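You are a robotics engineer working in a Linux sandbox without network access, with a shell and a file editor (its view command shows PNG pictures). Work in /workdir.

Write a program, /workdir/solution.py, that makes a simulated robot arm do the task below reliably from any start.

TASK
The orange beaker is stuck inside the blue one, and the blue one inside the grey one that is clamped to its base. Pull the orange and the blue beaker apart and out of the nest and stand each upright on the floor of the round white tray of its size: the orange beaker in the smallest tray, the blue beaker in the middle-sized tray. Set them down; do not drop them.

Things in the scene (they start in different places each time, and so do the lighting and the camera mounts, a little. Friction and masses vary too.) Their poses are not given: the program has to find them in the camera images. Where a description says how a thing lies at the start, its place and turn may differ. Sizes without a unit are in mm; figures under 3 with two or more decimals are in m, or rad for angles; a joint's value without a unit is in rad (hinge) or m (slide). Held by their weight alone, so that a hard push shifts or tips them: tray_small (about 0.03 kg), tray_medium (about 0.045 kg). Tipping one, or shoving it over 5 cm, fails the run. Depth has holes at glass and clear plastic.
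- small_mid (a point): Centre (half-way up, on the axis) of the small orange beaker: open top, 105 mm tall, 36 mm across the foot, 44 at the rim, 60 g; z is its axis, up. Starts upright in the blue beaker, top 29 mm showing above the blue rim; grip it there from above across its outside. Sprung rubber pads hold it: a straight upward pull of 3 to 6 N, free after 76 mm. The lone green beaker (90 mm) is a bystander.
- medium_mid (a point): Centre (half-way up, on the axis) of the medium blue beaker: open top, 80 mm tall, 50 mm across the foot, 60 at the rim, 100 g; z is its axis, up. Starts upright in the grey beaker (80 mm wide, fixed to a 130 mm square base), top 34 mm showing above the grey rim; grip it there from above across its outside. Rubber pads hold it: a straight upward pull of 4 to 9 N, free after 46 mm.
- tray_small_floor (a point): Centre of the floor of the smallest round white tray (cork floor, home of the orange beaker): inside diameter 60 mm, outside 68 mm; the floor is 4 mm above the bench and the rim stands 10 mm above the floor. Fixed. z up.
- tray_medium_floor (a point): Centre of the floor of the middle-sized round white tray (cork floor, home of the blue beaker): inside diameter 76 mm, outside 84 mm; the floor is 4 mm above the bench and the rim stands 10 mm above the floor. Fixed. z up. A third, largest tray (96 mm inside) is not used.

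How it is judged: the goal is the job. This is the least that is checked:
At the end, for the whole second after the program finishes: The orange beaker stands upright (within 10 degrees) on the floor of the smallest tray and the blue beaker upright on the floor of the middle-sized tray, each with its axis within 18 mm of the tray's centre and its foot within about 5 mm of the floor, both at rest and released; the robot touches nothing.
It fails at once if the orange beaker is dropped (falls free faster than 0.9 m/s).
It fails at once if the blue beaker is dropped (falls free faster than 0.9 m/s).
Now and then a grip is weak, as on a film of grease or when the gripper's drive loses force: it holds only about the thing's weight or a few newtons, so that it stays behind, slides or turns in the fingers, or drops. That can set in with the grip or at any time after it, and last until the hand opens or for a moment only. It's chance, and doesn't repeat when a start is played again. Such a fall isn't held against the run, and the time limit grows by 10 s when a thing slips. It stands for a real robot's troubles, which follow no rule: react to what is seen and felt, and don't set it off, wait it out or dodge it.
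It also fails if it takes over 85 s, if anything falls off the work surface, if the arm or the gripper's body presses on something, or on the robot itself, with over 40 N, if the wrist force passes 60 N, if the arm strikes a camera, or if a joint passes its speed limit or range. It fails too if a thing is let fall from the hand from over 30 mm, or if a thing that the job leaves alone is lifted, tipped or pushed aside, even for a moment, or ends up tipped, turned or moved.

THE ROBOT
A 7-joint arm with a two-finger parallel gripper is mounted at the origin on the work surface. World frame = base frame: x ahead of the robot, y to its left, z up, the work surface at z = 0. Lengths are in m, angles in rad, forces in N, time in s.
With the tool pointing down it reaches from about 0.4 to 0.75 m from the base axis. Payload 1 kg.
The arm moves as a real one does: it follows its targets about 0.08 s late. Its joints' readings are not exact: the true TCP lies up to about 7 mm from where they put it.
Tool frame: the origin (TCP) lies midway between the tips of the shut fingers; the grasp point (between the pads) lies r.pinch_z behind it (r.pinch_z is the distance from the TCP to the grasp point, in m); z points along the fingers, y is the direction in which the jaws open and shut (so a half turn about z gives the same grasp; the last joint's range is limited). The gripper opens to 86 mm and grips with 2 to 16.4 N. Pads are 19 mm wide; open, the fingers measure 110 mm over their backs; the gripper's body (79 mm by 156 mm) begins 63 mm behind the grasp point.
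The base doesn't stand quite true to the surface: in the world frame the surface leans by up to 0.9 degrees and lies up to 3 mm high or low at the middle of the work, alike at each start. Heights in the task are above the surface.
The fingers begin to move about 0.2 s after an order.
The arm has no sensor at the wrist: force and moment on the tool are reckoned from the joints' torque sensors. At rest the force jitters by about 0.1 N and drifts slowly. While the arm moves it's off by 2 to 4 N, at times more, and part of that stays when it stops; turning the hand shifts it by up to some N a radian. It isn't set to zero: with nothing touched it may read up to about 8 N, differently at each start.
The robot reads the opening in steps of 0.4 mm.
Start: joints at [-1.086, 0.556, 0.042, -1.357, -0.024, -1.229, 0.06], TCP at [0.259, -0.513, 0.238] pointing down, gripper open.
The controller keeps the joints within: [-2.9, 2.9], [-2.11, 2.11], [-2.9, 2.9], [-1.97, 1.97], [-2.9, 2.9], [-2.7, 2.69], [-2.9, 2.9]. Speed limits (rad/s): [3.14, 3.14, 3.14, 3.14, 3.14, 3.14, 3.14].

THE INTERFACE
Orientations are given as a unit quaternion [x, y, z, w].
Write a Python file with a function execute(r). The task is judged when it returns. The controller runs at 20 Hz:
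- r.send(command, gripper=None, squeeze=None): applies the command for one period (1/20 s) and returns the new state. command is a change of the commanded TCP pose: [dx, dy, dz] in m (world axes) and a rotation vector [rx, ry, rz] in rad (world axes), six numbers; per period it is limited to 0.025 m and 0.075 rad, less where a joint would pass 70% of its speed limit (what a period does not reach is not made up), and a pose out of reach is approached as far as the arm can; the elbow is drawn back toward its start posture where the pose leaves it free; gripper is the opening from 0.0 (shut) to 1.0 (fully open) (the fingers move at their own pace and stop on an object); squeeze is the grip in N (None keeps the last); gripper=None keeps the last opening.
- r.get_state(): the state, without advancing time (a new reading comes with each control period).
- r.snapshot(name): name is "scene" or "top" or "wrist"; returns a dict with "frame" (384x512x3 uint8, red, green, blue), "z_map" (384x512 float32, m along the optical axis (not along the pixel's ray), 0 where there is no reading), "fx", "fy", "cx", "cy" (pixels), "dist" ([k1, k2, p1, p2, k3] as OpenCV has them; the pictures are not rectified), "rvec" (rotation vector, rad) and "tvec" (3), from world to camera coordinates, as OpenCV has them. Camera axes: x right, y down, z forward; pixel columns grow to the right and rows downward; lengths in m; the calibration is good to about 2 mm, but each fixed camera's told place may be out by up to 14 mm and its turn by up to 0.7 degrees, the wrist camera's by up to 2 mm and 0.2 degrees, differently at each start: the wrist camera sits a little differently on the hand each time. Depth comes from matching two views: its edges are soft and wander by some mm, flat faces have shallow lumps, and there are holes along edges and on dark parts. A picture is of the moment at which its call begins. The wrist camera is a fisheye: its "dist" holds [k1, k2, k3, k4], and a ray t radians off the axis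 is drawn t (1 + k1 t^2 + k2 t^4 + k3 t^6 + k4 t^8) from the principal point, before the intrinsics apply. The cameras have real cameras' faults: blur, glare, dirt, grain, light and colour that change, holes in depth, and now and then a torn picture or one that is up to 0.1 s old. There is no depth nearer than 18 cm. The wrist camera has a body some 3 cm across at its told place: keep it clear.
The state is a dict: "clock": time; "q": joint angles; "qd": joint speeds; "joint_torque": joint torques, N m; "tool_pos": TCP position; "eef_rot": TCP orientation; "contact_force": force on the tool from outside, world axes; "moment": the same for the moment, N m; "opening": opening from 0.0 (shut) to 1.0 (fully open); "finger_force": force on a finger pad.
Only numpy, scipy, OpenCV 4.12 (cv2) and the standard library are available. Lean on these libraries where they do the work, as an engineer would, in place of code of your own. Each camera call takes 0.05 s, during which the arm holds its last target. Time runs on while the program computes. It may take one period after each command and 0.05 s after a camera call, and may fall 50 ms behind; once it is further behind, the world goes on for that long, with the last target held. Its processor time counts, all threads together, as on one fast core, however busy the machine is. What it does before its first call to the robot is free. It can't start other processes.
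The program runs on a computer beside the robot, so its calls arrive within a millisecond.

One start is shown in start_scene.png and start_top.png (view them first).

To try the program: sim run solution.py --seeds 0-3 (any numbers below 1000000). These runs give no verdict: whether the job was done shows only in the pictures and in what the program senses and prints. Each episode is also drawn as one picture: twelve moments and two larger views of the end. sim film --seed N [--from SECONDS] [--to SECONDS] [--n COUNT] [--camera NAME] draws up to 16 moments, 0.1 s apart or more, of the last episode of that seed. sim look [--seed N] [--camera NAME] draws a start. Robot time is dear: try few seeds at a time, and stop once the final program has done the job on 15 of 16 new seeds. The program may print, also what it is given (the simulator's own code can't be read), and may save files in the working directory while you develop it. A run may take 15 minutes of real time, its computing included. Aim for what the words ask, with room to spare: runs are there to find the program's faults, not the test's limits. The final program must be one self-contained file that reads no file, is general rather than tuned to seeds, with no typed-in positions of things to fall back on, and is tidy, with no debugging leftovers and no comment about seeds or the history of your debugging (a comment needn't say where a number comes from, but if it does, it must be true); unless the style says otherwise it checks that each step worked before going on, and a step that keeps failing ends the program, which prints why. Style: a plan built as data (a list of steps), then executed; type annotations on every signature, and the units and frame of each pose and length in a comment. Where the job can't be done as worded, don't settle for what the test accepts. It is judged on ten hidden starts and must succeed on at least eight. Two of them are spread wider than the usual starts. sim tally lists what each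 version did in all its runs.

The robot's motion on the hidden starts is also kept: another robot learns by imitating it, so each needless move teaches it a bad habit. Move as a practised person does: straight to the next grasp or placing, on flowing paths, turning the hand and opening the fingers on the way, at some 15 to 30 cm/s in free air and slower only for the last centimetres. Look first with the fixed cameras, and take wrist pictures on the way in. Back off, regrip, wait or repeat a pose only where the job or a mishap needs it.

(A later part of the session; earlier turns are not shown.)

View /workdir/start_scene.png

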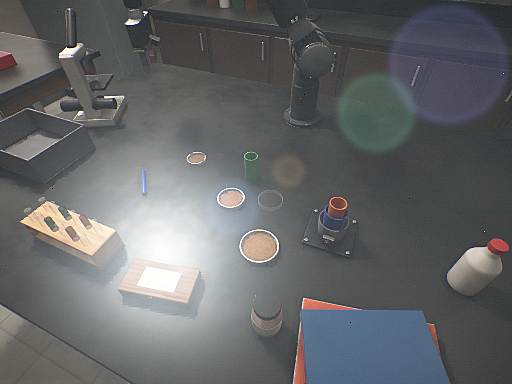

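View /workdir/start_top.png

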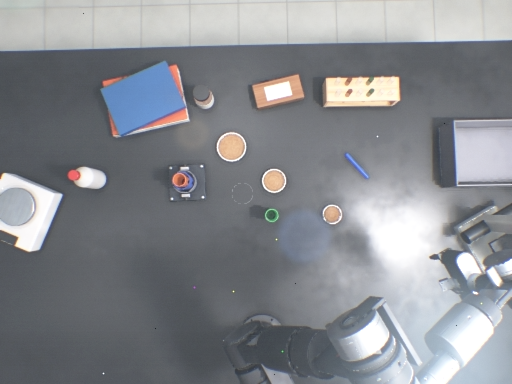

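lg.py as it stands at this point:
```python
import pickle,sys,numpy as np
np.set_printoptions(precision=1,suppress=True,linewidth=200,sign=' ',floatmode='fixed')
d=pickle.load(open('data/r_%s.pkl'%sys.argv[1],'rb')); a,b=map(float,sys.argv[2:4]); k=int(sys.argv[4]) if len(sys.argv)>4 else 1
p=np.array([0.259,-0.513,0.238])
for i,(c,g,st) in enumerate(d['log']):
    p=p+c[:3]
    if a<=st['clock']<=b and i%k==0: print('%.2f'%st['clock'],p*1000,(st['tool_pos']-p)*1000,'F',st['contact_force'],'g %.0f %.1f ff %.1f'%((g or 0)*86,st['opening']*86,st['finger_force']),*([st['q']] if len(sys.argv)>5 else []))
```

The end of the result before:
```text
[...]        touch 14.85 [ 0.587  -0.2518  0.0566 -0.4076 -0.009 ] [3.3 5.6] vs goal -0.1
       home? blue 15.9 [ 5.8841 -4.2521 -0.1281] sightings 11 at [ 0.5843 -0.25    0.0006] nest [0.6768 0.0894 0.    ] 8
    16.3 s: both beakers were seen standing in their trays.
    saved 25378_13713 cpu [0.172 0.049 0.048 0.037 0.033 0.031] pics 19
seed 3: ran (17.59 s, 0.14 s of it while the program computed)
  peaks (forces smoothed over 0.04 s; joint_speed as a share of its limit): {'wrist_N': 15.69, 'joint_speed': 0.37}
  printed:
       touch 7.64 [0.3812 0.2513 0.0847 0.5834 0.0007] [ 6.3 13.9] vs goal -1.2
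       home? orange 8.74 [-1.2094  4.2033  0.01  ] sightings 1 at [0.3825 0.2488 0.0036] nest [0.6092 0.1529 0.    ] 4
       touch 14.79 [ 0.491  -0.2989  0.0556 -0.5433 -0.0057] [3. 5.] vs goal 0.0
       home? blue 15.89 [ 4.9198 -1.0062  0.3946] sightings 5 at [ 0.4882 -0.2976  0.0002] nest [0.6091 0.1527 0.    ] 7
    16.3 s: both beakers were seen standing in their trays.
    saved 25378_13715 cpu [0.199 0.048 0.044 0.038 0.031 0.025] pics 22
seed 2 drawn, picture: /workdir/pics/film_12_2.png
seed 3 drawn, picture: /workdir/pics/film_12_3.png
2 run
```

```bash
cd /workdir; python3 lg.py 25378_13713 9.6 16.3; python3 lg.py 25378_13715 4.5 8.9 1 q
```

View /workdir/pics/film_12_2.png

```text
9.60 [554.2 -75.9 185.0] [ -9.8 -12.9   1.8] F [-0.2  0.9 -1.3] g 84 84.0 ff 0.0
9.65 [562.3 -65.0 185.0] [ -9.8 -12.9   1.7] F [ 0.7  0.2  0.0] g 84 84.0 ff 0.0
9.70 [574.4 -48.8 185.0] [-14.1 -18.3   1.7] F [-1.0  0.6 -1.0] g 84 84.0 ff 0.0
9.80 [586.5 -32.6 184.9] [-8.0 -9.5  0.8] F [ 2.6  3.4 -2.3] g 84 84.0 ff 0.0
9.85 [598.6 -16.2 183.8] [-18.7 -19.3   2.4] F [-5.5 -0.5 -2.1] g 84 84.0 ff 0.0
9.95 [ 610.7    0.2  182.2] [ -8.5 -11.8   2.0] F [ 3.4  4.1 -2.0] g 84 84.0 ff 0.0
10.00 [ 618.7   11.0  181.6] [-15.5 -13.2   2.0] F [-6.4  0.4 -0.5] g 84 84.0 ff 0.0
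10.05 [ 626.5   21.8  181.4] [ -9.1 -14.7   2.0] F [ 3.5  0.3 -0.4] g 84 84.0 ff 0.0
10.10 [ 634.4   32.6  180.9] [-10.8 -14.2   1.1] F [-0.5 -0.3 -1.9] g 84 84.0 ff 0.0
10.15 [ 646.1   48.4  178.3] [-14.9 -17.9   3.1] F [-2.1  0.3 -1.9] g 84 84.0 ff 0.0
10.25 [ 656.7   62.6  172.8] [-8.2 -7.2  4.4] F [ 2.2  3.0 -3.0] g 84 84.0 ff 0.0
10.30 [ 662.8   70.6  167.5] [-12.8  -9.9   7.9] F [-5.1 -0.2 -0.3] g 84 84.0 ff 0.0
10.35 [ 667.9   77.1  160.9] [-4.3 -9.0 10.9] F [ 3.2  1.2  0.5] g 84 84.0 ff 0.0
10.40 [ 671.8   82.2  153.5] [-5.3 -6.0 10.5] F [-1.7  0.8 -0.1] g 84 84.0 ff 0.0
10.45 [ 675.5   86.9  141.6] [-5.7 -2.9 14.0] F [-0.3  2.3 -0.7] g 84 84.0 ff 0.0
10.55 [ 677.1   89.0  129.6] [-4.1  3.0  7.8] F [-0.3  2.2 -2.4] g 84 84.0 ff 0.0
10.60 [ 677.2   89.4  121.7] [-1.7  2.1 11.3] F [-2.7 -0.1 -0.6] g 84 84.0 ff 0.0
10.65 [ 677.1   89.4  113.8] [  5.0   2.7  14.6] F [ 3.1  2.0  1.4] g 84 84.0 ff 0.0
10.70 [ 676.9   89.4  106.0] [  3.7   3.3  14.0] F [ 0.6  1.5 -0.3] g 84 84.0 ff 0.0
10.75 [ 676.9   89.4   98.0] [  2.8   4.2  12.7] F [-0.0  0.4 -1.5] g 84 84.0 ff 0.0
10.80 [ 676.8   89.4   90.3] [  2.6   4.5  12.5] F [-0.5  1.1  0.2] g 84 84.0 ff 0.0
10.85 [ 676.8   89.4   83.3] [  3.0   4.1  12.2] F [-1.0  0.3 -0.7] g 84 84.0 ff 0.0
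10.90 [ 676.8   89.4   77.3] [  3.1   3.2  10.8] F [ 1.0  0.5 -0.4] g 84 84.0 ff 0.0
10.95 [ 676.8   89.4   72.6] [ 2.2  2.1  8.2] F [ 0.4  0.6 -1.8] g 84 84.0 ff 0.0
11.00 [ 676.8   89.4   69.3] [ 1.4  1.2  5.5] F [-0.1  0.2 -1.3] g 84 84.0 ff 0.0
11.05 [ 676.8   89.4   67.3] [ 0.9  0.6  3.2] F [-0.1  1.1 -1.4] g 0 84.0 ff 0.0
11.10 [ 676.8   89.4   66.3] [ 0.7  0.4  1.7] F [ 0.2  1.3 -0.7] g 0 84.0 ff 0.0
11.15 [ 676.8   89.4   66.0] [ 0.8  0.4  1.0] F [-0.0  1.8 -0.8] g 0 84.0 ff 0.0
11.20 [ 676.8   89.4   66.0] [ 1.0  0.3  0.9] F [-0.1  1.8 -0.1] g 0 84.0 ff 0.0
11.25 [ 676.8   89.4   66.0] [ 1.1  0.2  1.1] F [-0.5  1.8  0.0] g 0 80.0 ff 0.0
11.30 [ 676.8   89.4   66.0] [ 1.1  0.1  1.3] F [-0.1  1.8  0.4] g 0 72.9 ff 0.0
11.35 [ 676.8   89.4   66.0] [ 0.8 -0.0  1.0] F [-0.2  1.3  0.0] g 0 64.2 ff 0.0
11.40 [ 676.8   89.4   66.0] [ 0.6  1.2  1.0] F [-0.6  1.7  0.1] g 0 59.9 ff 16.0
11.45 [ 676.8   89.4   66.0] [ 0.6  1.2  1.0] F [-0.7  0.9 -0.4] g 0 59.9 ff 16.0
11.50 [ 676.8   89.4   66.1] [ 0.6  1.1  0.9] F [-0.5  1.5 -0.5] g 0 59.9 ff 16.0
11.55 [ 676.8   89.4   66.6] [ 0.6  1.1  0.4] F [-0.2  1.8 -0.8] g 0 59.9 ff 16.0
11.60 [ 676.8   89.4   68.0] [ 0.6  1.2 -0.9] F [-0.1  1.7 -1.2] g 0 59.9 ff 16.0
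11.65 [ 676.8   89.4   70.4] [ 0.6  1.1 -3.3] F [ 0.4  1.8 -1.4] g 0 59.9 ff 16.0
11.70 [ 676.8   89.4   74.0] [ 0.4  1.1 -6.8] F [ 2.5  1.9 -2.5] g 0 59.9 ff 16.0
11.75 [ 676.8   89.4   78.6] [ -0.5   0.9 -11.2] F [ 4.9  2.1 -4.2] g 0 59.9 ff 16.0
11.80 [ 676.8   89.4   84.1] [ -3.1   0.1 -15.2] F [ 3.4  2.3 -5.6] g 0 59.9 ff 16.0
11.85 [ 676.8   89.4   90.0] [ -5.6  -0.7 -16.9] F [ 1.1  2.2 -6.9] g 0 59.9 ff 16.0
11.90 [ 676.8   89.4   96.0] [ -4.3  -0.2 -15.2] F [ 1.3  2.2 -5.6] g 0 59.9 ff 16.1
11.95 [ 676.8   89.4  102.0] [ -3.4   0.4 -12.6] F [ 0.8  3.0 -4.9] g 0 59.9 ff 16.0
12.00 [ 676.8   89.4  108.0] [ -2.6  -0.3 -10.3] F [ 0.5  1.3 -3.5] g 0 59.9 ff 16.0
12.05 [ 676.8   89.4  114.0] [-1.6 -1.5 -8.4] F [-0.2  1.6 -3.4] g 0 59.9 ff 16.0
12.10 [ 676.8   89.4  120.0] [-0.5 -2.7 -7.3] F [-0.8  1.3 -3.2] g 0 59.9 ff 16.0
12.15 [ 676.8   89.4  126.0] [ 0.2 -2.8 -6.6] F [-0.1  2.3 -2.4] g 0 59.9 ff 16.0
12.20 [ 676.8   89.4  131.8] [-0.0 -2.5 -6.2] F [-0.4  0.8 -2.7] g 0 59.9 ff 16.0
12.25 [ 676.8   89.4  136.9] [-0.0 -2.4 -5.6] F [-0.3  1.7 -2.7] g 0 59.9 ff 16.0
12.30 [ 676.8   89.3  141.0] [ 0.2 -2.7 -4.2] F [ 0.3  1.7 -1.9] g 0 59.9 ff 16.0
12.35 [ 676.6   88.7  143.8] [ 0.7 -2.8 -2.2] F [ 0.7  0.5 -1.7] g 0 59.9 ff 16.0
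12.40 [ 676.2   87.1  145.3] [ 1.4 -1.0 -0.4] F [ 0.1  0.7 -1.4] g 0 59.9 ff 16.0
12.45 [ 675.4   84.0  145.9] [ 1.7  3.0  0.7] F [-0.1  1.0 -1.9] g 0 59.9 ff 16.0
12.50 [ 674.1   79.4  146.0] [ 2.4  8.7  1.4] F [-0.1  1.2 -3.2] g 0 59.9 ff 16.0
12.55 [ 672.3   72.9  146.0] [  4.0  14.2   2.1] F [ 0.4  2.0 -2.3] g 0 59.9 ff 16.0
12.60 [ 670.0   64.5  146.0] [  4.6  18.3   2.2] F [-0.6  2.3 -2.8] g 0 59.9 ff 16.0
12.65 [ 667.3   54.5  146.0] [  4.9  20.2   1.4] F [-0.2  2.2 -1.7] g 0 59.9 ff 16.0
12.70 [ 664.1   43.1  146.0] [  4.8  20.1   0.8] F [-0.9  1.4 -2.2] g 0 59.9 ff 16.0
12.75 [ 660.7   30.7  146.0] [  5.0  18.9   0.7] F [-0.4  2.5 -3.1] g 0 59.9 ff 16.0
12.80 [ 657.2   17.8  146.0] [  5.4  17.6   1.1] F [-0.6  0.6 -2.8] g 0 59.9 ff 16.0
12.85 [ 653.6    4.8  146.0] [  5.6  16.7   1.5] F [-0.4  0.5 -0.8] g 0 59.9 ff 16.0
12.90 [650.0  -8.2 146.0] [  5.6  16.6   1.6] F [ 0.1  1.0 -2.5] g 0 59.9 ff 16.0
12.95 [646.4 -21.3 146.0] [  5.6  16.7   1.7] F [ 1.0  2.0 -2.2] g 0 59.9 ff 16.0
13.00 [642.9 -34.3 146.0] [  5.6  16.7   1.7] F [ 0.1  0.9 -2.7] g 0 59.9 ff 16.0
13.05 [639.3 -47.3 146.0] [  5.6  16.6   1.8] F [ 1.0  1.6 -2.1] g 0 59.9 ff 16.0
13.10 [635.7 -60.3 146.0] [  5.6  16.5   1.8] F [ 0.1  0.6 -1.5] g 0 59.9 ff 16.0
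13.15 [632.1 -73.3 146.0] [  5.6  16.5   1.9] F [-0.3  1.0 -1.5] g 0 59.9 ff 16.0
13.20 [628.6 -86.3 146.0] [  5.6  16.5   1.9] F [-1.0  1.6 -3.1] g 0 59.9 ff 16.0
13.25 [ 623.2 -105.9  146.0] [  7.4  23.1   1.9] F [ 0.0  1.7 -0.9] g 0 59.9 ff 16.0
13.35 [ 617.9 -125.4  146.1] [  4.5  12.8   2.2] F [-0.8 -3.1 -2.5] g 0 59.9 ff 16.0
13.40 [ 614.4 -138.4  146.1] [  5.8  16.5   2.0] F [-0.1  0.4 -1.7] g 0 59.9 ff 16.0
13.45 [ 611.0 -151.5  146.3] [  6.3  20.4   1.5] F [-0.8  3.0 -2.1] g 0 59.9 ff 16.0
13.50 [ 607.6 -164.5  146.3] [  5.9  19.7   1.4] F [-0.0  1.8 -1.9] g 0 59.9 ff 16.0
13.55 [ 602.4 -184.0  145.2] [  7.1  23.4   2.8] F [ 0.2  0.8 -2.3] g 0 59.9 ff 16.0
13.65 [ 597.2 -203.0  141.7] [  2.9  11.6   7.1] F [ 0.4 -2.3 -2.3] g 0 59.9 ff 16.0
13.70 [ 594.0 -214.6  137.7] [  3.9  15.3  10.7] F [-0.8  0.9 -1.7] g 0 59.9 ff 16.0
13.75 [ 591.2 -224.9  132.4] [  6.4  16.9  13.5] F [ 2.0  2.7 -1.3] g 0 59.9 ff 16.0
13.80 [ 588.8 -233.5  125.8] [  5.0  13.3  14.9] F [ 0.6  0.9 -2.1] g 0 59.9 ff 16.0
13.85 [ 586.2 -243.1  114.4] [  3.8   9.8  20.3] F [-1.2 -0.8 -1.2] g 0 59.9 ff 16.0
13.95 [ 584.7 -248.6  102.5] [ 1.1 -0.9 16.1] F [-0.6 -1.3 -3.0] g 0 59.9 ff 16.0
14.00 [ 584.2 -250.3   94.5] [  0.1   0.3  16.7] F [-3.4  0.3 -1.8] g 0 59.9 ff 16.0
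14.05 [ 584.0 -250.7   86.9] [  3.8   0.3  15.5] F [ 3.2  1.1 -2.1] g 0 59.9 ff 16.0
14.10 [ 584.0 -250.5   80.1] [ 1.8 -0.2 12.9] F [ 0.6  0.8 -2.4] g 0 59.9 ff 16.0
14.15 [ 584.1 -250.4   74.3] [-0.5 -1.3 10.7] F [ 0.2  0.3 -2.0] g 0 59.9 ff 16.0
14.20 [ 584.1 -250.3   69.8] [ 0.1 -1.9  8.8] F [ 0.4 -0.0 -2.1] g 0 59.9 ff 16.0
14.25 [ 584.1 -250.3   66.5] [ 0.3 -1.0  6.9] F [ 0.8  0.0 -2.6] g 0 59.9 ff 16.0
14.30 [ 584.1 -250.3   64.1] [ 0.2 -0.1  5.1] F [-0.2  1.9 -1.8] g 0 59.9 ff 16.0
14.35 [ 584.1 -250.3   62.3] [ 0.1 -0.2  3.7] F [-0.2  0.7 -2.4] g 0 59.9 ff 16.0
14.40 [ 584.1 -250.3   61.1] [ 0.2 -0.7  3.0] F [ 0.2  0.6 -1.3] g 0 59.9 ff 16.0
14.45 [ 584.1 -250.3   60.1] [ 0.3 -1.0  2.8] F [ 0.1  0.5 -1.9] g 0 59.9 ff 16.0
14.50 [ 584.1 -250.3   59.1] [ 0.5 -0.9  2.8] F [ 0.3  0.1 -2.0] g 0 59.9 ff 16.0
14.55 [ 584.1 -250.3   58.1] [ 0.7 -0.7  2.8] F [ 0.2  0.8 -1.7] g 0 59.9 ff 16.0
14.60 [ 584.1 -250.3   57.1] [ 0.8 -0.4  2.7] F [ 0.6  1.5 -1.3] g 0 59.9 ff 16.0
14.65 [ 584.1 -250.3   56.1] [ 0.7 -0.3  2.5] F [ 1.2  0.8 -1.4] g 0 59.9 ff 16.0
14.70 [ 584.1 -250.3   55.1] [ 0.5 -0.4  2.3] F [ 0.5  0.6  0.5] g 0 59.9 ff 15.9
14.75 [ 584.1 -250.3   54.1] [ 1.5 -0.8  3.0] F [ 1.4  0.9  0.4] g 0 59.9 ff 15.9
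14.80 [ 584.1 -250.3   53.1] [ 2.1 -1.1  3.8] F [ 0.4  0.9  1.7] g 0 59.9 ff 15.9
14.85 [ 584.1 -250.3   52.1] [ 2.9 -1.5  4.5] F [ 1.0  0.5  4.1] g 0 59.9 ff 15.9
14.90 [ 587.0 -251.8   56.6] [ 0.6 -0.3 -0.2] F [ 1.5  0.6  6.0] g 84 59.9 ff 15.8
14.95 [ 587.0 -251.8   56.6] [ 0.0  0.0  0.0] F [ 1.0  1.0  3.3] g 84 59.9 ff 15.9
15.00 [ 587.0 -251.8   56.6] [-0.2  0.0  0.1] F [ 1.3  1.5  2.4] g 84 59.9 ff 15.9
15.05 [ 587.0 -251.8   56.6] [-0.4  0.1  0.2] F [ 1.2  1.8  2.5] g 84 59.9 ff 15.9
15.10 [ 587.0 -251.8   56.6] [-1.5  0.5 -0.4] F [-0.7  1.3 -0.6] g 84 63.9 ff 0.0
15.15 [ 587.0 -251.8   56.7] [-2.4  0.9 -1.6] F [-1.3  0.8 -0.8] g 84 71.1 ff 0.0
15.20 [ 587.0 -251.8   57.3] [-2.0  0.5 -2.1] F [-0.8  0.4 -0.8] g 84 79.0 ff 0.0
15.25 [ 587.0 -251.8   58.7] [-2.0  0.3 -3.0] F [-0.4  0.5 -0.7] g 84 82.2 ff 0.0
15.30 [ 587.0 -251.8   61.4] [-1.8  0.3 -5.4] F [ 0.1  0.6 -1.0] g 84 83.3 ff 0.0
15.35 [ 587.0 -251.8   65.4] [-2.3  0.7 -9.2] F [ 0.1  0.6 -1.4] g 84 83.6 ff 0.0
15.40 [ 587.0 -251.8   70.7] [ -3.2   1.4 -13.0] F [ 1.0  0.3 -1.1] g 84 84.0 ff 0.0
15.45 [ 587.0 -251.8   77.3] [ -3.5   1.5 -14.8] F [-0.7  0.5 -1.0] g 84 84.0 ff 0.0
15.50 [ 587.0 -251.8   84.7] [ -2.3   0.8 -14.4] F [-0.5  1.5 -1.5] g 84 84.0 ff 0.0
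15.55 [ 587.0 -251.8   92.6] [ -1.0   0.2 -13.1] F [-0.2  0.8 -0.2] g 84 84.0 ff 0.0
15.60 [ 587.0 -251.8  100.6] [ -0.3  -0.2 -11.6] F [ 0.1  1.0 -1.1] g 84 84.0 ff 0.0
15.65 [ 587.0 -251.8  108.6] [  0.1  -0.4 -10.6] F [-0.5  0.9 -1.4] g 84 84.0 ff 0.0
15.70 [ 587.0 -251.8  116.6] [  0.3  -0.5 -10.2] F [ 0.4 -0.7 -0.7] g 84 84.0 ff 0.0
15.75 [ 587.0 -251.8  124.6] [  0.1  -0.3 -10.3] F [-1.3  0.7 -1.8] g 84 84.0 ff 0.0
15.80 [ 587.0 -251.8  132.4] [  0.1  -0.3 -10.1] F [-0.4  1.5 -1.8] g 84 84.0 ff 0.0
15.85 [ 587.0 -251.8  142.8] [ -0.0  -0.3 -12.5] F [-0.0  1.2 -0.6] g 84 84.0 ff 0.0
15.95 [ 587.0 -251.8  150.6] [ 1.7 -1.4 -4.5] F [ 0.1 -0.4  1.2] g 84 84.0 ff 0.0
16.00 [ 587.0 -251.8  154.1] [ 1.0 -0.8 -4.4] F [ 0.1 -0.2  0.6] g 84 84.0 ff 0.0
16.05 [ 587.0 -251.8  156.3] [-0.5  0.2 -3.6] F [-1.3  0.7 -0.4] g 84 84.0 ff 0.0
16.10 [ 587.0 -251.8  157.4] [ 0.4 -0.3 -1.1] F [-0.0  0.9 -0.2] g 84 84.0 ff 0.0
16.15 [ 587.0 -251.8  157.7] [ 0.8 -0.5  0.6] F [ 0.1  0.3 -0.6] g 84 84.0 ff 0.0
16.20 [ 587.0 -251.8  157.8] [ 0.5 -0.4  0.8] F [ 0.6  0.5 -0.6] g 84 84.0 ff 0.0
16.25 [ 587.0 -251.8  157.8] [ 0.1 -0.2  0.2] F [ 0.7 -0.0 -1.4] g 84 84.0 ff 0.0
16.30 [ 587.0 -251.8  157.8] [ 0.2 -0.1  0.2] F [ 0.9 -0.1 -1.4] g 84 84.0 ff 0.0
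4.54 [ 609.2  153.0   98.9] [-1.0 -1.3 -1.9] F [-3.1 -1.2  1.0] g 0 42.7 ff 16.0 [ 0.1  0.8  0.2 -1.4 -0.2 -1.0  0.2]
4.59 [ 609.2  153.0  101.3] [-0.9 -1.1 -4.1] F [-2.4 -1.9 -0.8] g 0 42.7 ff 16.0 [ 0.1  0.8  0.2 -1.4 -0.2 -1.0  0.2]
4.64 [ 609.2  153.0  104.9] [-1.2 -0.9 -7.2] F [-2.2 -0.5 -2.1] g 0 42.7 ff 16.0 [ 0.2  0.8  0.2 -1.4 -0.2 -1.0  0.2]
4.69 [ 609.2  153.0  109.5] [ -1.7  -0.6 -10.6] F [-1.6 -0.6 -2.7] g 0 42.7 ff 16.0 [ 0.2  0.8  0.2 -1.4 -0.2 -1.0  0.2]
4.74 [ 609.2  153.0  115.0] [ -2.4  -0.2 -13.5] F [-1.5  0.2 -3.7] g 0 42.7 ff 16.0 [ 0.2  0.8  0.2 -1.4 -0.2 -1.0  0.2]
4.79 [ 609.2  153.0  120.9] [ -2.8   0.0 -14.0] F [-1.3 -0.2 -2.7] g 0 42.7 ff 16.0 [ 0.2  0.8  0.2 -1.4 -0.2 -1.0  0.2]
4.84 [ 609.2  153.0  126.9] [ -1.9   0.1 -12.5] F [-1.3  0.1 -1.5] g 0 42.7 ff 16.0 [ 0.2  0.8  0.2 -1.4 -0.2 -1.0  0.2]
4.89 [ 609.2  153.0  132.9] [ -1.1  -0.3 -10.5] F [-2.5 -0.3 -2.0] g 0 42.7 ff 16.0 [ 0.2  0.7  0.2 -1.4 -0.2 -1.1  0.2]
4.94 [ 609.2  153.0  138.9] [-0.4 -0.6 -9.1] F [-2.1 -1.7 -2.7] g 0 42.7 ff 16.0 [ 0.2  0.7  0.2 -1.4 -0.2 -1.1  0.2]
4.99 [ 609.2  153.0  144.9] [-0.1 -0.7 -8.4] F [-2.7 -1.1 -3.3] g 0 42.7 ff 16.0 [ 0.2  0.7  0.2 -1.3 -0.2 -1.1  0.2]
5.04 [ 609.2  153.0  150.9] [ 0.0 -0.8 -7.9] F [-0.5 -1.5 -2.3] g 0 42.7 ff 16.0 [ 0.2  0.7  0.2 -1.3 -0.2 -1.1  0.2]
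5.09 [ 609.2  153.0  156.9] [ 0.4 -0.9 -7.4] F [-0.2 -1.7 -1.3] g 0 42.7 ff 16.0 [ 0.2  0.7  0.2 -1.3 -0.2 -1.1  0.2]
5.14 [ 609.2  153.0  162.9] [ 0.6 -1.1 -7.0] F [-0.8 -1.3 -1.5] g 0 42.7 ff 16.0 [ 0.2  0.7  0.2 -1.3 -0.2 -1.1  0.2]
5.19 [ 609.2  153.0  168.9] [ 0.7 -0.8 -6.7] F [-1.2 -0.2 -0.6] g 0 42.7 ff 16.0 [ 0.2  0.7  0.2 -1.3 -0.2 -1.1  0.2]
5.24 [ 609.2  153.0  174.9] [ 0.9  0.1 -6.4] F [-1.1  0.7 -0.1] g 0 42.7 ff 16.0 [ 0.2  0.7  0.2 -1.3 -0.2 -1.2  0.2]
5.29 [ 609.2  153.0  180.9] [ 1.1  1.5 -6.1] F [-0.5  0.6 -0.0] g 0 42.7 ff 16.0 [ 0.2  0.7  0.2 -1.3 -0.1 -1.2  0.2]
5.34 [ 609.2  153.0  186.9] [ 0.8  2.0 -6.1] F [-1.4  0.2 -0.3] g 0 42.7 ff 16.0 [ 0.2  0.7  0.2 -1.3 -0.1 -1.2  0.2]
5.39 [ 609.2  153.0  192.4] [ 0.6  1.7 -5.9] F [-1.1 -0.4  0.3] g 0 42.7 ff 16.0 [ 0.2  0.7  0.2 -1.3 -0.1 -1.2  0.2]
5.44 [ 609.2  153.0  197.3] [ 0.6  0.9 -5.2] F [-0.3  0.0  0.4] g 0 42.7 ff 16.0 [ 0.2  0.7  0.2 -1.3 -0.1 -1.2  0.2]
5.49 [ 609.1  153.1  201.1] [ 0.9  0.2 -3.8] F [-0.6 -0.7  0.2] g 0 42.7 ff 16.0 [ 0.2  0.7  0.2 -1.3 -0.1 -1.2  0.2]
5.54 [ 608.5  153.3  203.7] [ 1.7 -0.2 -2.1] F [-0.5 -0.0  0.0] g 0 42.7 ff 16.0 [ 0.2  0.7  0.2 -1.3 -0.1 -1.2  0.2]
5.59 [ 607.0  154.0  205.2] [ 2.9 -0.7 -0.7] F [ 0.1  0.4  0.4] g 0 42.7 ff 16.0 [ 0.2  0.7  0.2 -1.3 -0.1 -1.2  0.2]
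5.64 [ 604.1  155.2  205.8] [ 4.5 -1.6  0.2] F [-0.2 -0.6 -0.5] g 0 42.7 ff 16.0 [ 0.2  0.7  0.2 -1.3 -0.1 -1.2  0.2]
5.69 [ 599.7  157.1  206.0] [ 8.1 -2.5  1.6] F [ 1.2 -0.2  0.4] g 0 42.7 ff 16.0 [ 0.2  0.7  0.2 -1.3 -0.1 -1.2  0.2]
5.74 [ 593.5  159.8  206.0] [10.7 -4.1  2.6] F [ 0.6 -0.6  1.7] g 0 42.7 ff 16.0 [ 0.2  0.7  0.2 -1.3 -0.1 -1.2  0.1]
5.79 [ 585.5  163.2  206.0] [12.5 -5.4  2.3] F [ 1.1 -0.8  0.7] g 0 42.7 ff 16.0 [ 0.2  0.6  0.2 -1.3 -0.1 -1.2  0.1]
5.84 [ 576.0  167.3  206.0] [14.3 -6.1  1.6] F [-1.3 -1.1  0.0] g 0 42.7 ff 16.0 [ 0.2  0.6  0.2 -1.3 -0.1 -1.2  0.1]
5.89 [ 565.1  171.9  206.0] [16.0 -6.5  1.5] F [-0.8  0.6  0.1] g 0 42.7 ff 16.0 [ 0.2  0.6  0.2 -1.3 -0.1 -1.2  0.1]
5.94 [ 553.3  177.0  206.0] [17.5 -6.9  1.9] F [ 0.1 -0.7  0.2] g 0 42.7 ff 16.0 [ 0.2  0.6  0.2 -1.4 -0.1 -1.2  0.1]
5.99 [ 540.9  182.3  206.0] [18.4 -7.0  2.3] F [-1.3  0.3  0.5] g 0 42.7 ff 16.0 [ 0.2  0.6  0.2 -1.4 -0.1 -1.2  0.1]
6.04 [ 528.5  187.6  206.0] [18.4 -6.7  2.6] F [-1.2  0.4  0.6] g 0 42.7 ff 16.0 [ 0.3  0.6  0.2 -1.4 -0.1 -1.2  0.1]
6.09 [ 509.9  195.5  205.7] [24.6 -9.0  3.1] F [-0.7  0.0  1.1] g 0 42.7 ff 16.0 [ 0.3  0.5  0.2 -1.5 -0.1 -1.1  0.1]
6.19 [ 491.3  203.5  203.9] [14.8 -4.4  6.2] F [-6.8  0.3  2.5] g 0 42.7 ff 16.0 [ 0.3  0.5  0.2 -1.5 -0.1 -1.1  0.1]
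6.24 [ 472.7  211.5  199.4] [31.4 -6.9  9.2] F [ 6.0  1.6  3.2] g 0 42.7 ff 16.0 [ 0.3  0.5  0.2 -1.6 -0.1 -1.1  0.1]
6.34 [ 454.1  219.4  191.9] [13.6 -5.6 11.4] F [-9.1 -0.1  0.7] g 0 42.7 ff 16.0 [ 0.4  0.4  0.2 -1.6 -0.1 -1.1  0.1]
6.39 [ 435.5  227.3  181.7] [32.1 -5.5 17.8] F [ 6.4  2.7  2.7] g 0 42.7 ff 16.0 [ 0.4  0.4  0.2 -1.7 -0.1 -1.0  0.1]
6.49 [ 418.2  234.8  170.0] [11.4 -5.3 14.4] F [-10.6  -0.1  -0.2] g 0 42.7 ff 16.0 [ 0.4  0.4  0.2 -1.8 -0.1 -1.0  0.1]
6.54 [ 403.4  241.1  158.0] [26.7 -4.1 20.8] F [ 5.1  1.6  3.5] g 0 42.7 ff 16.0 [ 0.4  0.4  0.2 -1.8 -0.1 -0.9  0.1]
6.64 [ 392.2  245.9  146.0] [ 5.2 -2.0 13.8] F [-10.2   0.8  -1.7] g 0 42.7 ff 16.0 [ 0.5  0.4  0.2 -1.8 -0.1 -0.9  0.1]
6.69 [ 386.9  248.1  138.0] [ 12.3   0.7  17.8] F [ 0.5  1.2  1.7] g 0 42.7 ff 16.0 [ 0.5  0.4  0.1 -1.9 -0.1 -0.9  0.1]
6.74 [ 383.4  249.7  130.0] [ 10.8   0.2  20.3] F [-1.7 -2.1  2.7] g 0 42.7 ff 16.0 [ 0.5  0.4  0.1 -1.9 -0.1 -0.8  0.1]
6.79 [ 381.3  250.6  122.0] [  5.6   2.0  18.9] F [-4.0  0.6 -0.4] g 0 42.7 ff 16.0 [ 0.5  0.4  0.1 -1.9 -0.1 -0.8  0.1]
6.84 [ 380.3  251.0  114.5] [  4.1   3.7  18.2] F [-3.7  0.8 -0.2] g 0 42.7 ff 16.0 [ 0.5  0.4  0.1 -1.9 -0.1 -0.8  0.1]
6.89 [ 380.0  251.1  107.8] [  4.2   3.5  17.7] F [-1.4  0.1  0.4] g 0 42.7 ff 16.0 [ 0.6  0.5  0.1 -1.9 -0.1 -0.8  0.1]
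6.94 [ 380.0  251.1  102.3] [  4.0   3.2  15.9] F [-2.2 -1.0  0.5] g 0 42.7 ff 16.0 [ 0.6  0.5  0.1 -1.9 -0.1 -0.7  0.1]
6.99 [ 380.0  251.1   98.1] [  3.6   3.3  13.7] F [-1.5 -1.4  0.6] g 0 42.7 ff 16.0 [ 0.6  0.5  0.1 -1.9 -0.1 -0.7  0.1]
7.04 [ 380.0  251.1   95.0] [  3.7   3.3  11.6] F [-1.7 -1.7  0.8] g 0 42.7 ff 16.0 [ 0.6  0.5  0.1 -1.9 -0.1 -0.7  0.1]
7.09 [ 380.0  251.1   92.7] [ 3.4  2.8  9.2] F [-1.2 -1.3  0.9] g 0 42.7 ff 16.0 [ 0.6  0.5  0.1 -1.9 -0.1 -0.7  0.1]
7.14 [ 380.0  251.1   91.2] [ 2.6  2.0  7.0] F [-1.7 -0.9 -0.1] g 0 42.7 ff 16.0 [ 0.6  0.5  0.1 -1.9 -0.0 -0.7  0.1]
7.19 [ 380.0  251.1   90.0] [ 2.1  1.3  5.3] F [-1.2 -0.4  0.3] g 0 42.7 ff 16.0 [ 0.6  0.5  0.1 -1.9 -0.0 -0.7  0.1]
7.24 [ 380.0  251.1   89.0] [ 1.8  1.1  4.3] F [-0.1 -0.7  0.3] g 0 42.7 ff 16.0 [ 0.6  0.5  0.1 -1.9 -0.0 -0.7  0.1]
7.29 [ 380.0  251.1   88.0] [ 1.7  0.9  3.8] F [-1.6 -1.1  0.5] g 0 42.7 ff 16.0 [ 0.6  0.5  0.1 -1.9 -0.0 -0.7  0.1]
7.34 [ 380.0  251.1   87.0] [ 1.5  0.7  3.5] F [-1.6 -0.7  0.6] g 0 42.7 ff 16.0 [ 0.6  0.5  0.0 -1.9 -0.0 -0.7  0.1]
7.39 [ 380.0  251.1   86.0] [ 1.3  0.5  3.1] F [-2.1 -0.6  0.6] g 0 42.7 ff 16.0 [ 0.6  0.5  0.0 -1.9 -0.0 -0.7  0.1]
7.44 [ 380.0  251.1   85.0] [ 1.0  0.3  2.8] F [-2.6 -0.6  0.0] g 0 42.7 ff 16.0 [ 0.6  0.5  0.0 -1.9 -0.0 -0.7  0.1]
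7.49 [ 380.0  251.1   84.0] [ 0.9  0.2  2.5] F [-2.1 -1.3 -0.1] g 0 42.7 ff 16.0 [ 0.6  0.5  0.0 -1.9 -0.0 -0.7  0.1]
7.54 [ 380.0  251.1   83.0] [ 0.7  0.1  2.3] F [-1.5 -0.5  0.5] g 0 42.7 ff 16.0 [ 0.6  0.5  0.0 -1.9 -0.0 -0.7  0.1]
7.59 [ 380.0  251.1   82.0] [ 1.1  0.3  2.7] F [-1.9 -1.0  6.7] g 0 42.7 ff 15.9 [ 0.6  0.5  0.0 -1.9 -0.0 -0.7  0.1]
7.64 [ 380.0  251.1   81.0] [ 1.2  0.2  3.7] F [-3.4 -1.7 14.3] g 0 42.7 ff 15.8 [ 0.6  0.5  0.0 -1.9 -0.0 -0.7  0.1]
7.69 [ 381.2  251.3   84.7] [ 0.2  0.1 -0.0] F [-3.5 -1.0 17.8] g 68 42.7 ff 15.7 [ 0.6  0.5  0.0 -1.9 -0.0 -0.7  0.1]
7.74 [ 381.2  251.3   84.7] [-0.2 -0.2 -0.0] F [-2.9 -1.0 13.0] g 68 42.7 ff 15.8 [ 0.6  0.5  0.0 -1.9 -0.0 -0.7  0.1]
7.79 [ 381.2  251.3   84.7] [-0.1 -0.3  0.0] F [-2.7  0.2 10.8] g 68 42.7 ff 15.8 [ 0.6  0.5  0.0 -1.9 -0.0 -0.7  0.1]
7.84 [ 381.2  251.3   84.7] [-0.3 -0.4  0.1] F [-1.8  0.0  8.0] g 68 42.7 ff 15.9 [ 0.6  0.5  0.0 -1.9 -0.0 -0.7  0.1]
7.89 [ 381.2  251.3   84.7] [-1.3 -1.1 -0.8] F [-1.8 -0.7  0.7] g 68 46.7 ff 0.0 [ 0.6  0.5  0.0 -1.9 -0.0 -0.7  0.1]
7.94 [ 381.2  251.3   84.7] [-2.5 -2.2 -1.3] F [-1.9 -1.3  0.9] g 68 54.2 ff 0.0 [ 0.6  0.5  0.0 -1.9 -0.0 -0.7  0.1]
7.99 [ 381.2  251.3   84.8] [-1.6 -1.8 -0.7] F [-1.8 -0.1  1.0] g 68 62.1 ff 0.0 [ 0.6  0.5  0.0 -1.9 -0.0 -0.7  0.1]
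8.04 [ 381.2  251.3   85.3] [-1.1 -1.2 -0.9] F [-1.4 -0.2  1.5] g 68 66.0 ff 0.0 [ 0.6  0.5  0.0 -1.9 -0.0 -0.7  0.1]
8.09 [ 381.2  251.3   86.8] [-1.2 -1.2 -2.1] F [-1.8 -0.6  1.0] g 68 67.1 ff 0.0 [ 0.6  0.5  0.0 -1.9 -0.0 -0.7  0.1]
8.14 [ 381.2  251.3   89.4] [-1.2 -1.3 -4.0] F [-1.9 -0.6  0.7] g 68 67.8 ff 0.0 [ 0.6  0.5  0.0 -1.9 -0.0 -0.7  0.1]
8.19 [ 381.2  251.3   93.4] [-1.4 -1.5 -7.3] F [-1.4 -1.5 -0.1] g 68 67.8 ff 0.0 [ 0.6  0.5  0.0 -1.9 -0.0 -0.7  0.1]
8.24 [ 381.2  251.3   98.8] [ -2.3  -1.9 -10.5] F [-1.6 -0.7 -1.0] g 68 67.8 ff 0.0 [ 0.6  0.5  0.0 -1.9 -0.0 -0.7  0.1]
8.29 [ 381.2  251.3  105.3] [ -2.3  -2.1 -12.0] F [-1.5 -0.8 -0.4] g 68 67.8 ff 0.0 [ 0.6  0.5  0.0 -1.9 -0.0 -0.7  0.1]
8.34 [ 381.2  251.3  112.8] [ -1.4  -1.5 -12.4] F [-1.8 -1.1  0.7] g 68 67.8 ff 0.0 [ 0.6  0.5  0.0 -1.9 -0.0 -0.7  0.1]
8.39 [ 381.2  251.3  120.7] [ -0.7  -1.1 -12.4] F [-1.4 -1.3  0.2] g 68 67.8 ff 0.0 [ 0.6  0.5  0.0 -1.9 -0.0 -0.7  0.1]
8.44 [ 381.2  251.3  128.7] [ -0.7  -1.0 -12.4] F [-2.2 -0.1  0.3] g 68 67.8 ff 0.0 [ 0.6  0.5 -0.0 -1.9  0.0 -0.8  0.1]
8.49 [ 381.2  251.3  136.7] [ -0.7  -1.0 -12.2] F [-2.3 -0.4 -0.4] g 68 67.8 ff 0.0 [ 0.6  0.5 -0.0 -1.9  0.0 -0.8  0.1]
8.54 [ 381.2  251.3  144.7] [ -0.6  -1.0 -12.0] F [-1.4 -0.7  0.2] g 68 67.8 ff 0.0 [ 0.6  0.5 -0.0 -1.9  0.0 -0.8  0.1]
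8.59 [ 381.2  251.3  152.7] [ -0.6  -1.0 -12.0] F [-0.9  0.2 -0.0] g 68 67.8 ff 0.0 [ 0.6  0.5 -0.0 -1.9  0.0 -0.8  0.0]
8.64 [ 381.2  251.3  160.5] [ -0.6  -1.0 -11.8] F [-1.3 -0.1  0.0] g 68 67.8 ff 0.0 [ 0.6  0.4 -0.0 -1.9  0.0 -0.9  0.0]
8.69 [ 381.2  251.3  170.9] [ -0.7  -1.0 -14.2] F [-1.9 -0.2  0.9] g 68 67.8 ff 0.0 [ 0.6  0.4 -0.0 -1.8  0.0 -0.9  0.0]
8.79 [ 381.5  251.2  180.7] [ 0.8  0.1 -8.6] F [-0.5  0.2  2.3] g 84 67.8 ff 0.0 [ 0.6  0.4 -0.0 -1.8  0.0 -0.9  0.0]
8.89 [ 383.4  250.4  184.5] [-2.1 -0.1 -4.1] F [-1.8 -0.4  1.3] g 84 67.8 ff 0.0 [ 0.6  0.4 -0.0 -1.8  0.0 -0.9  0.0]
```

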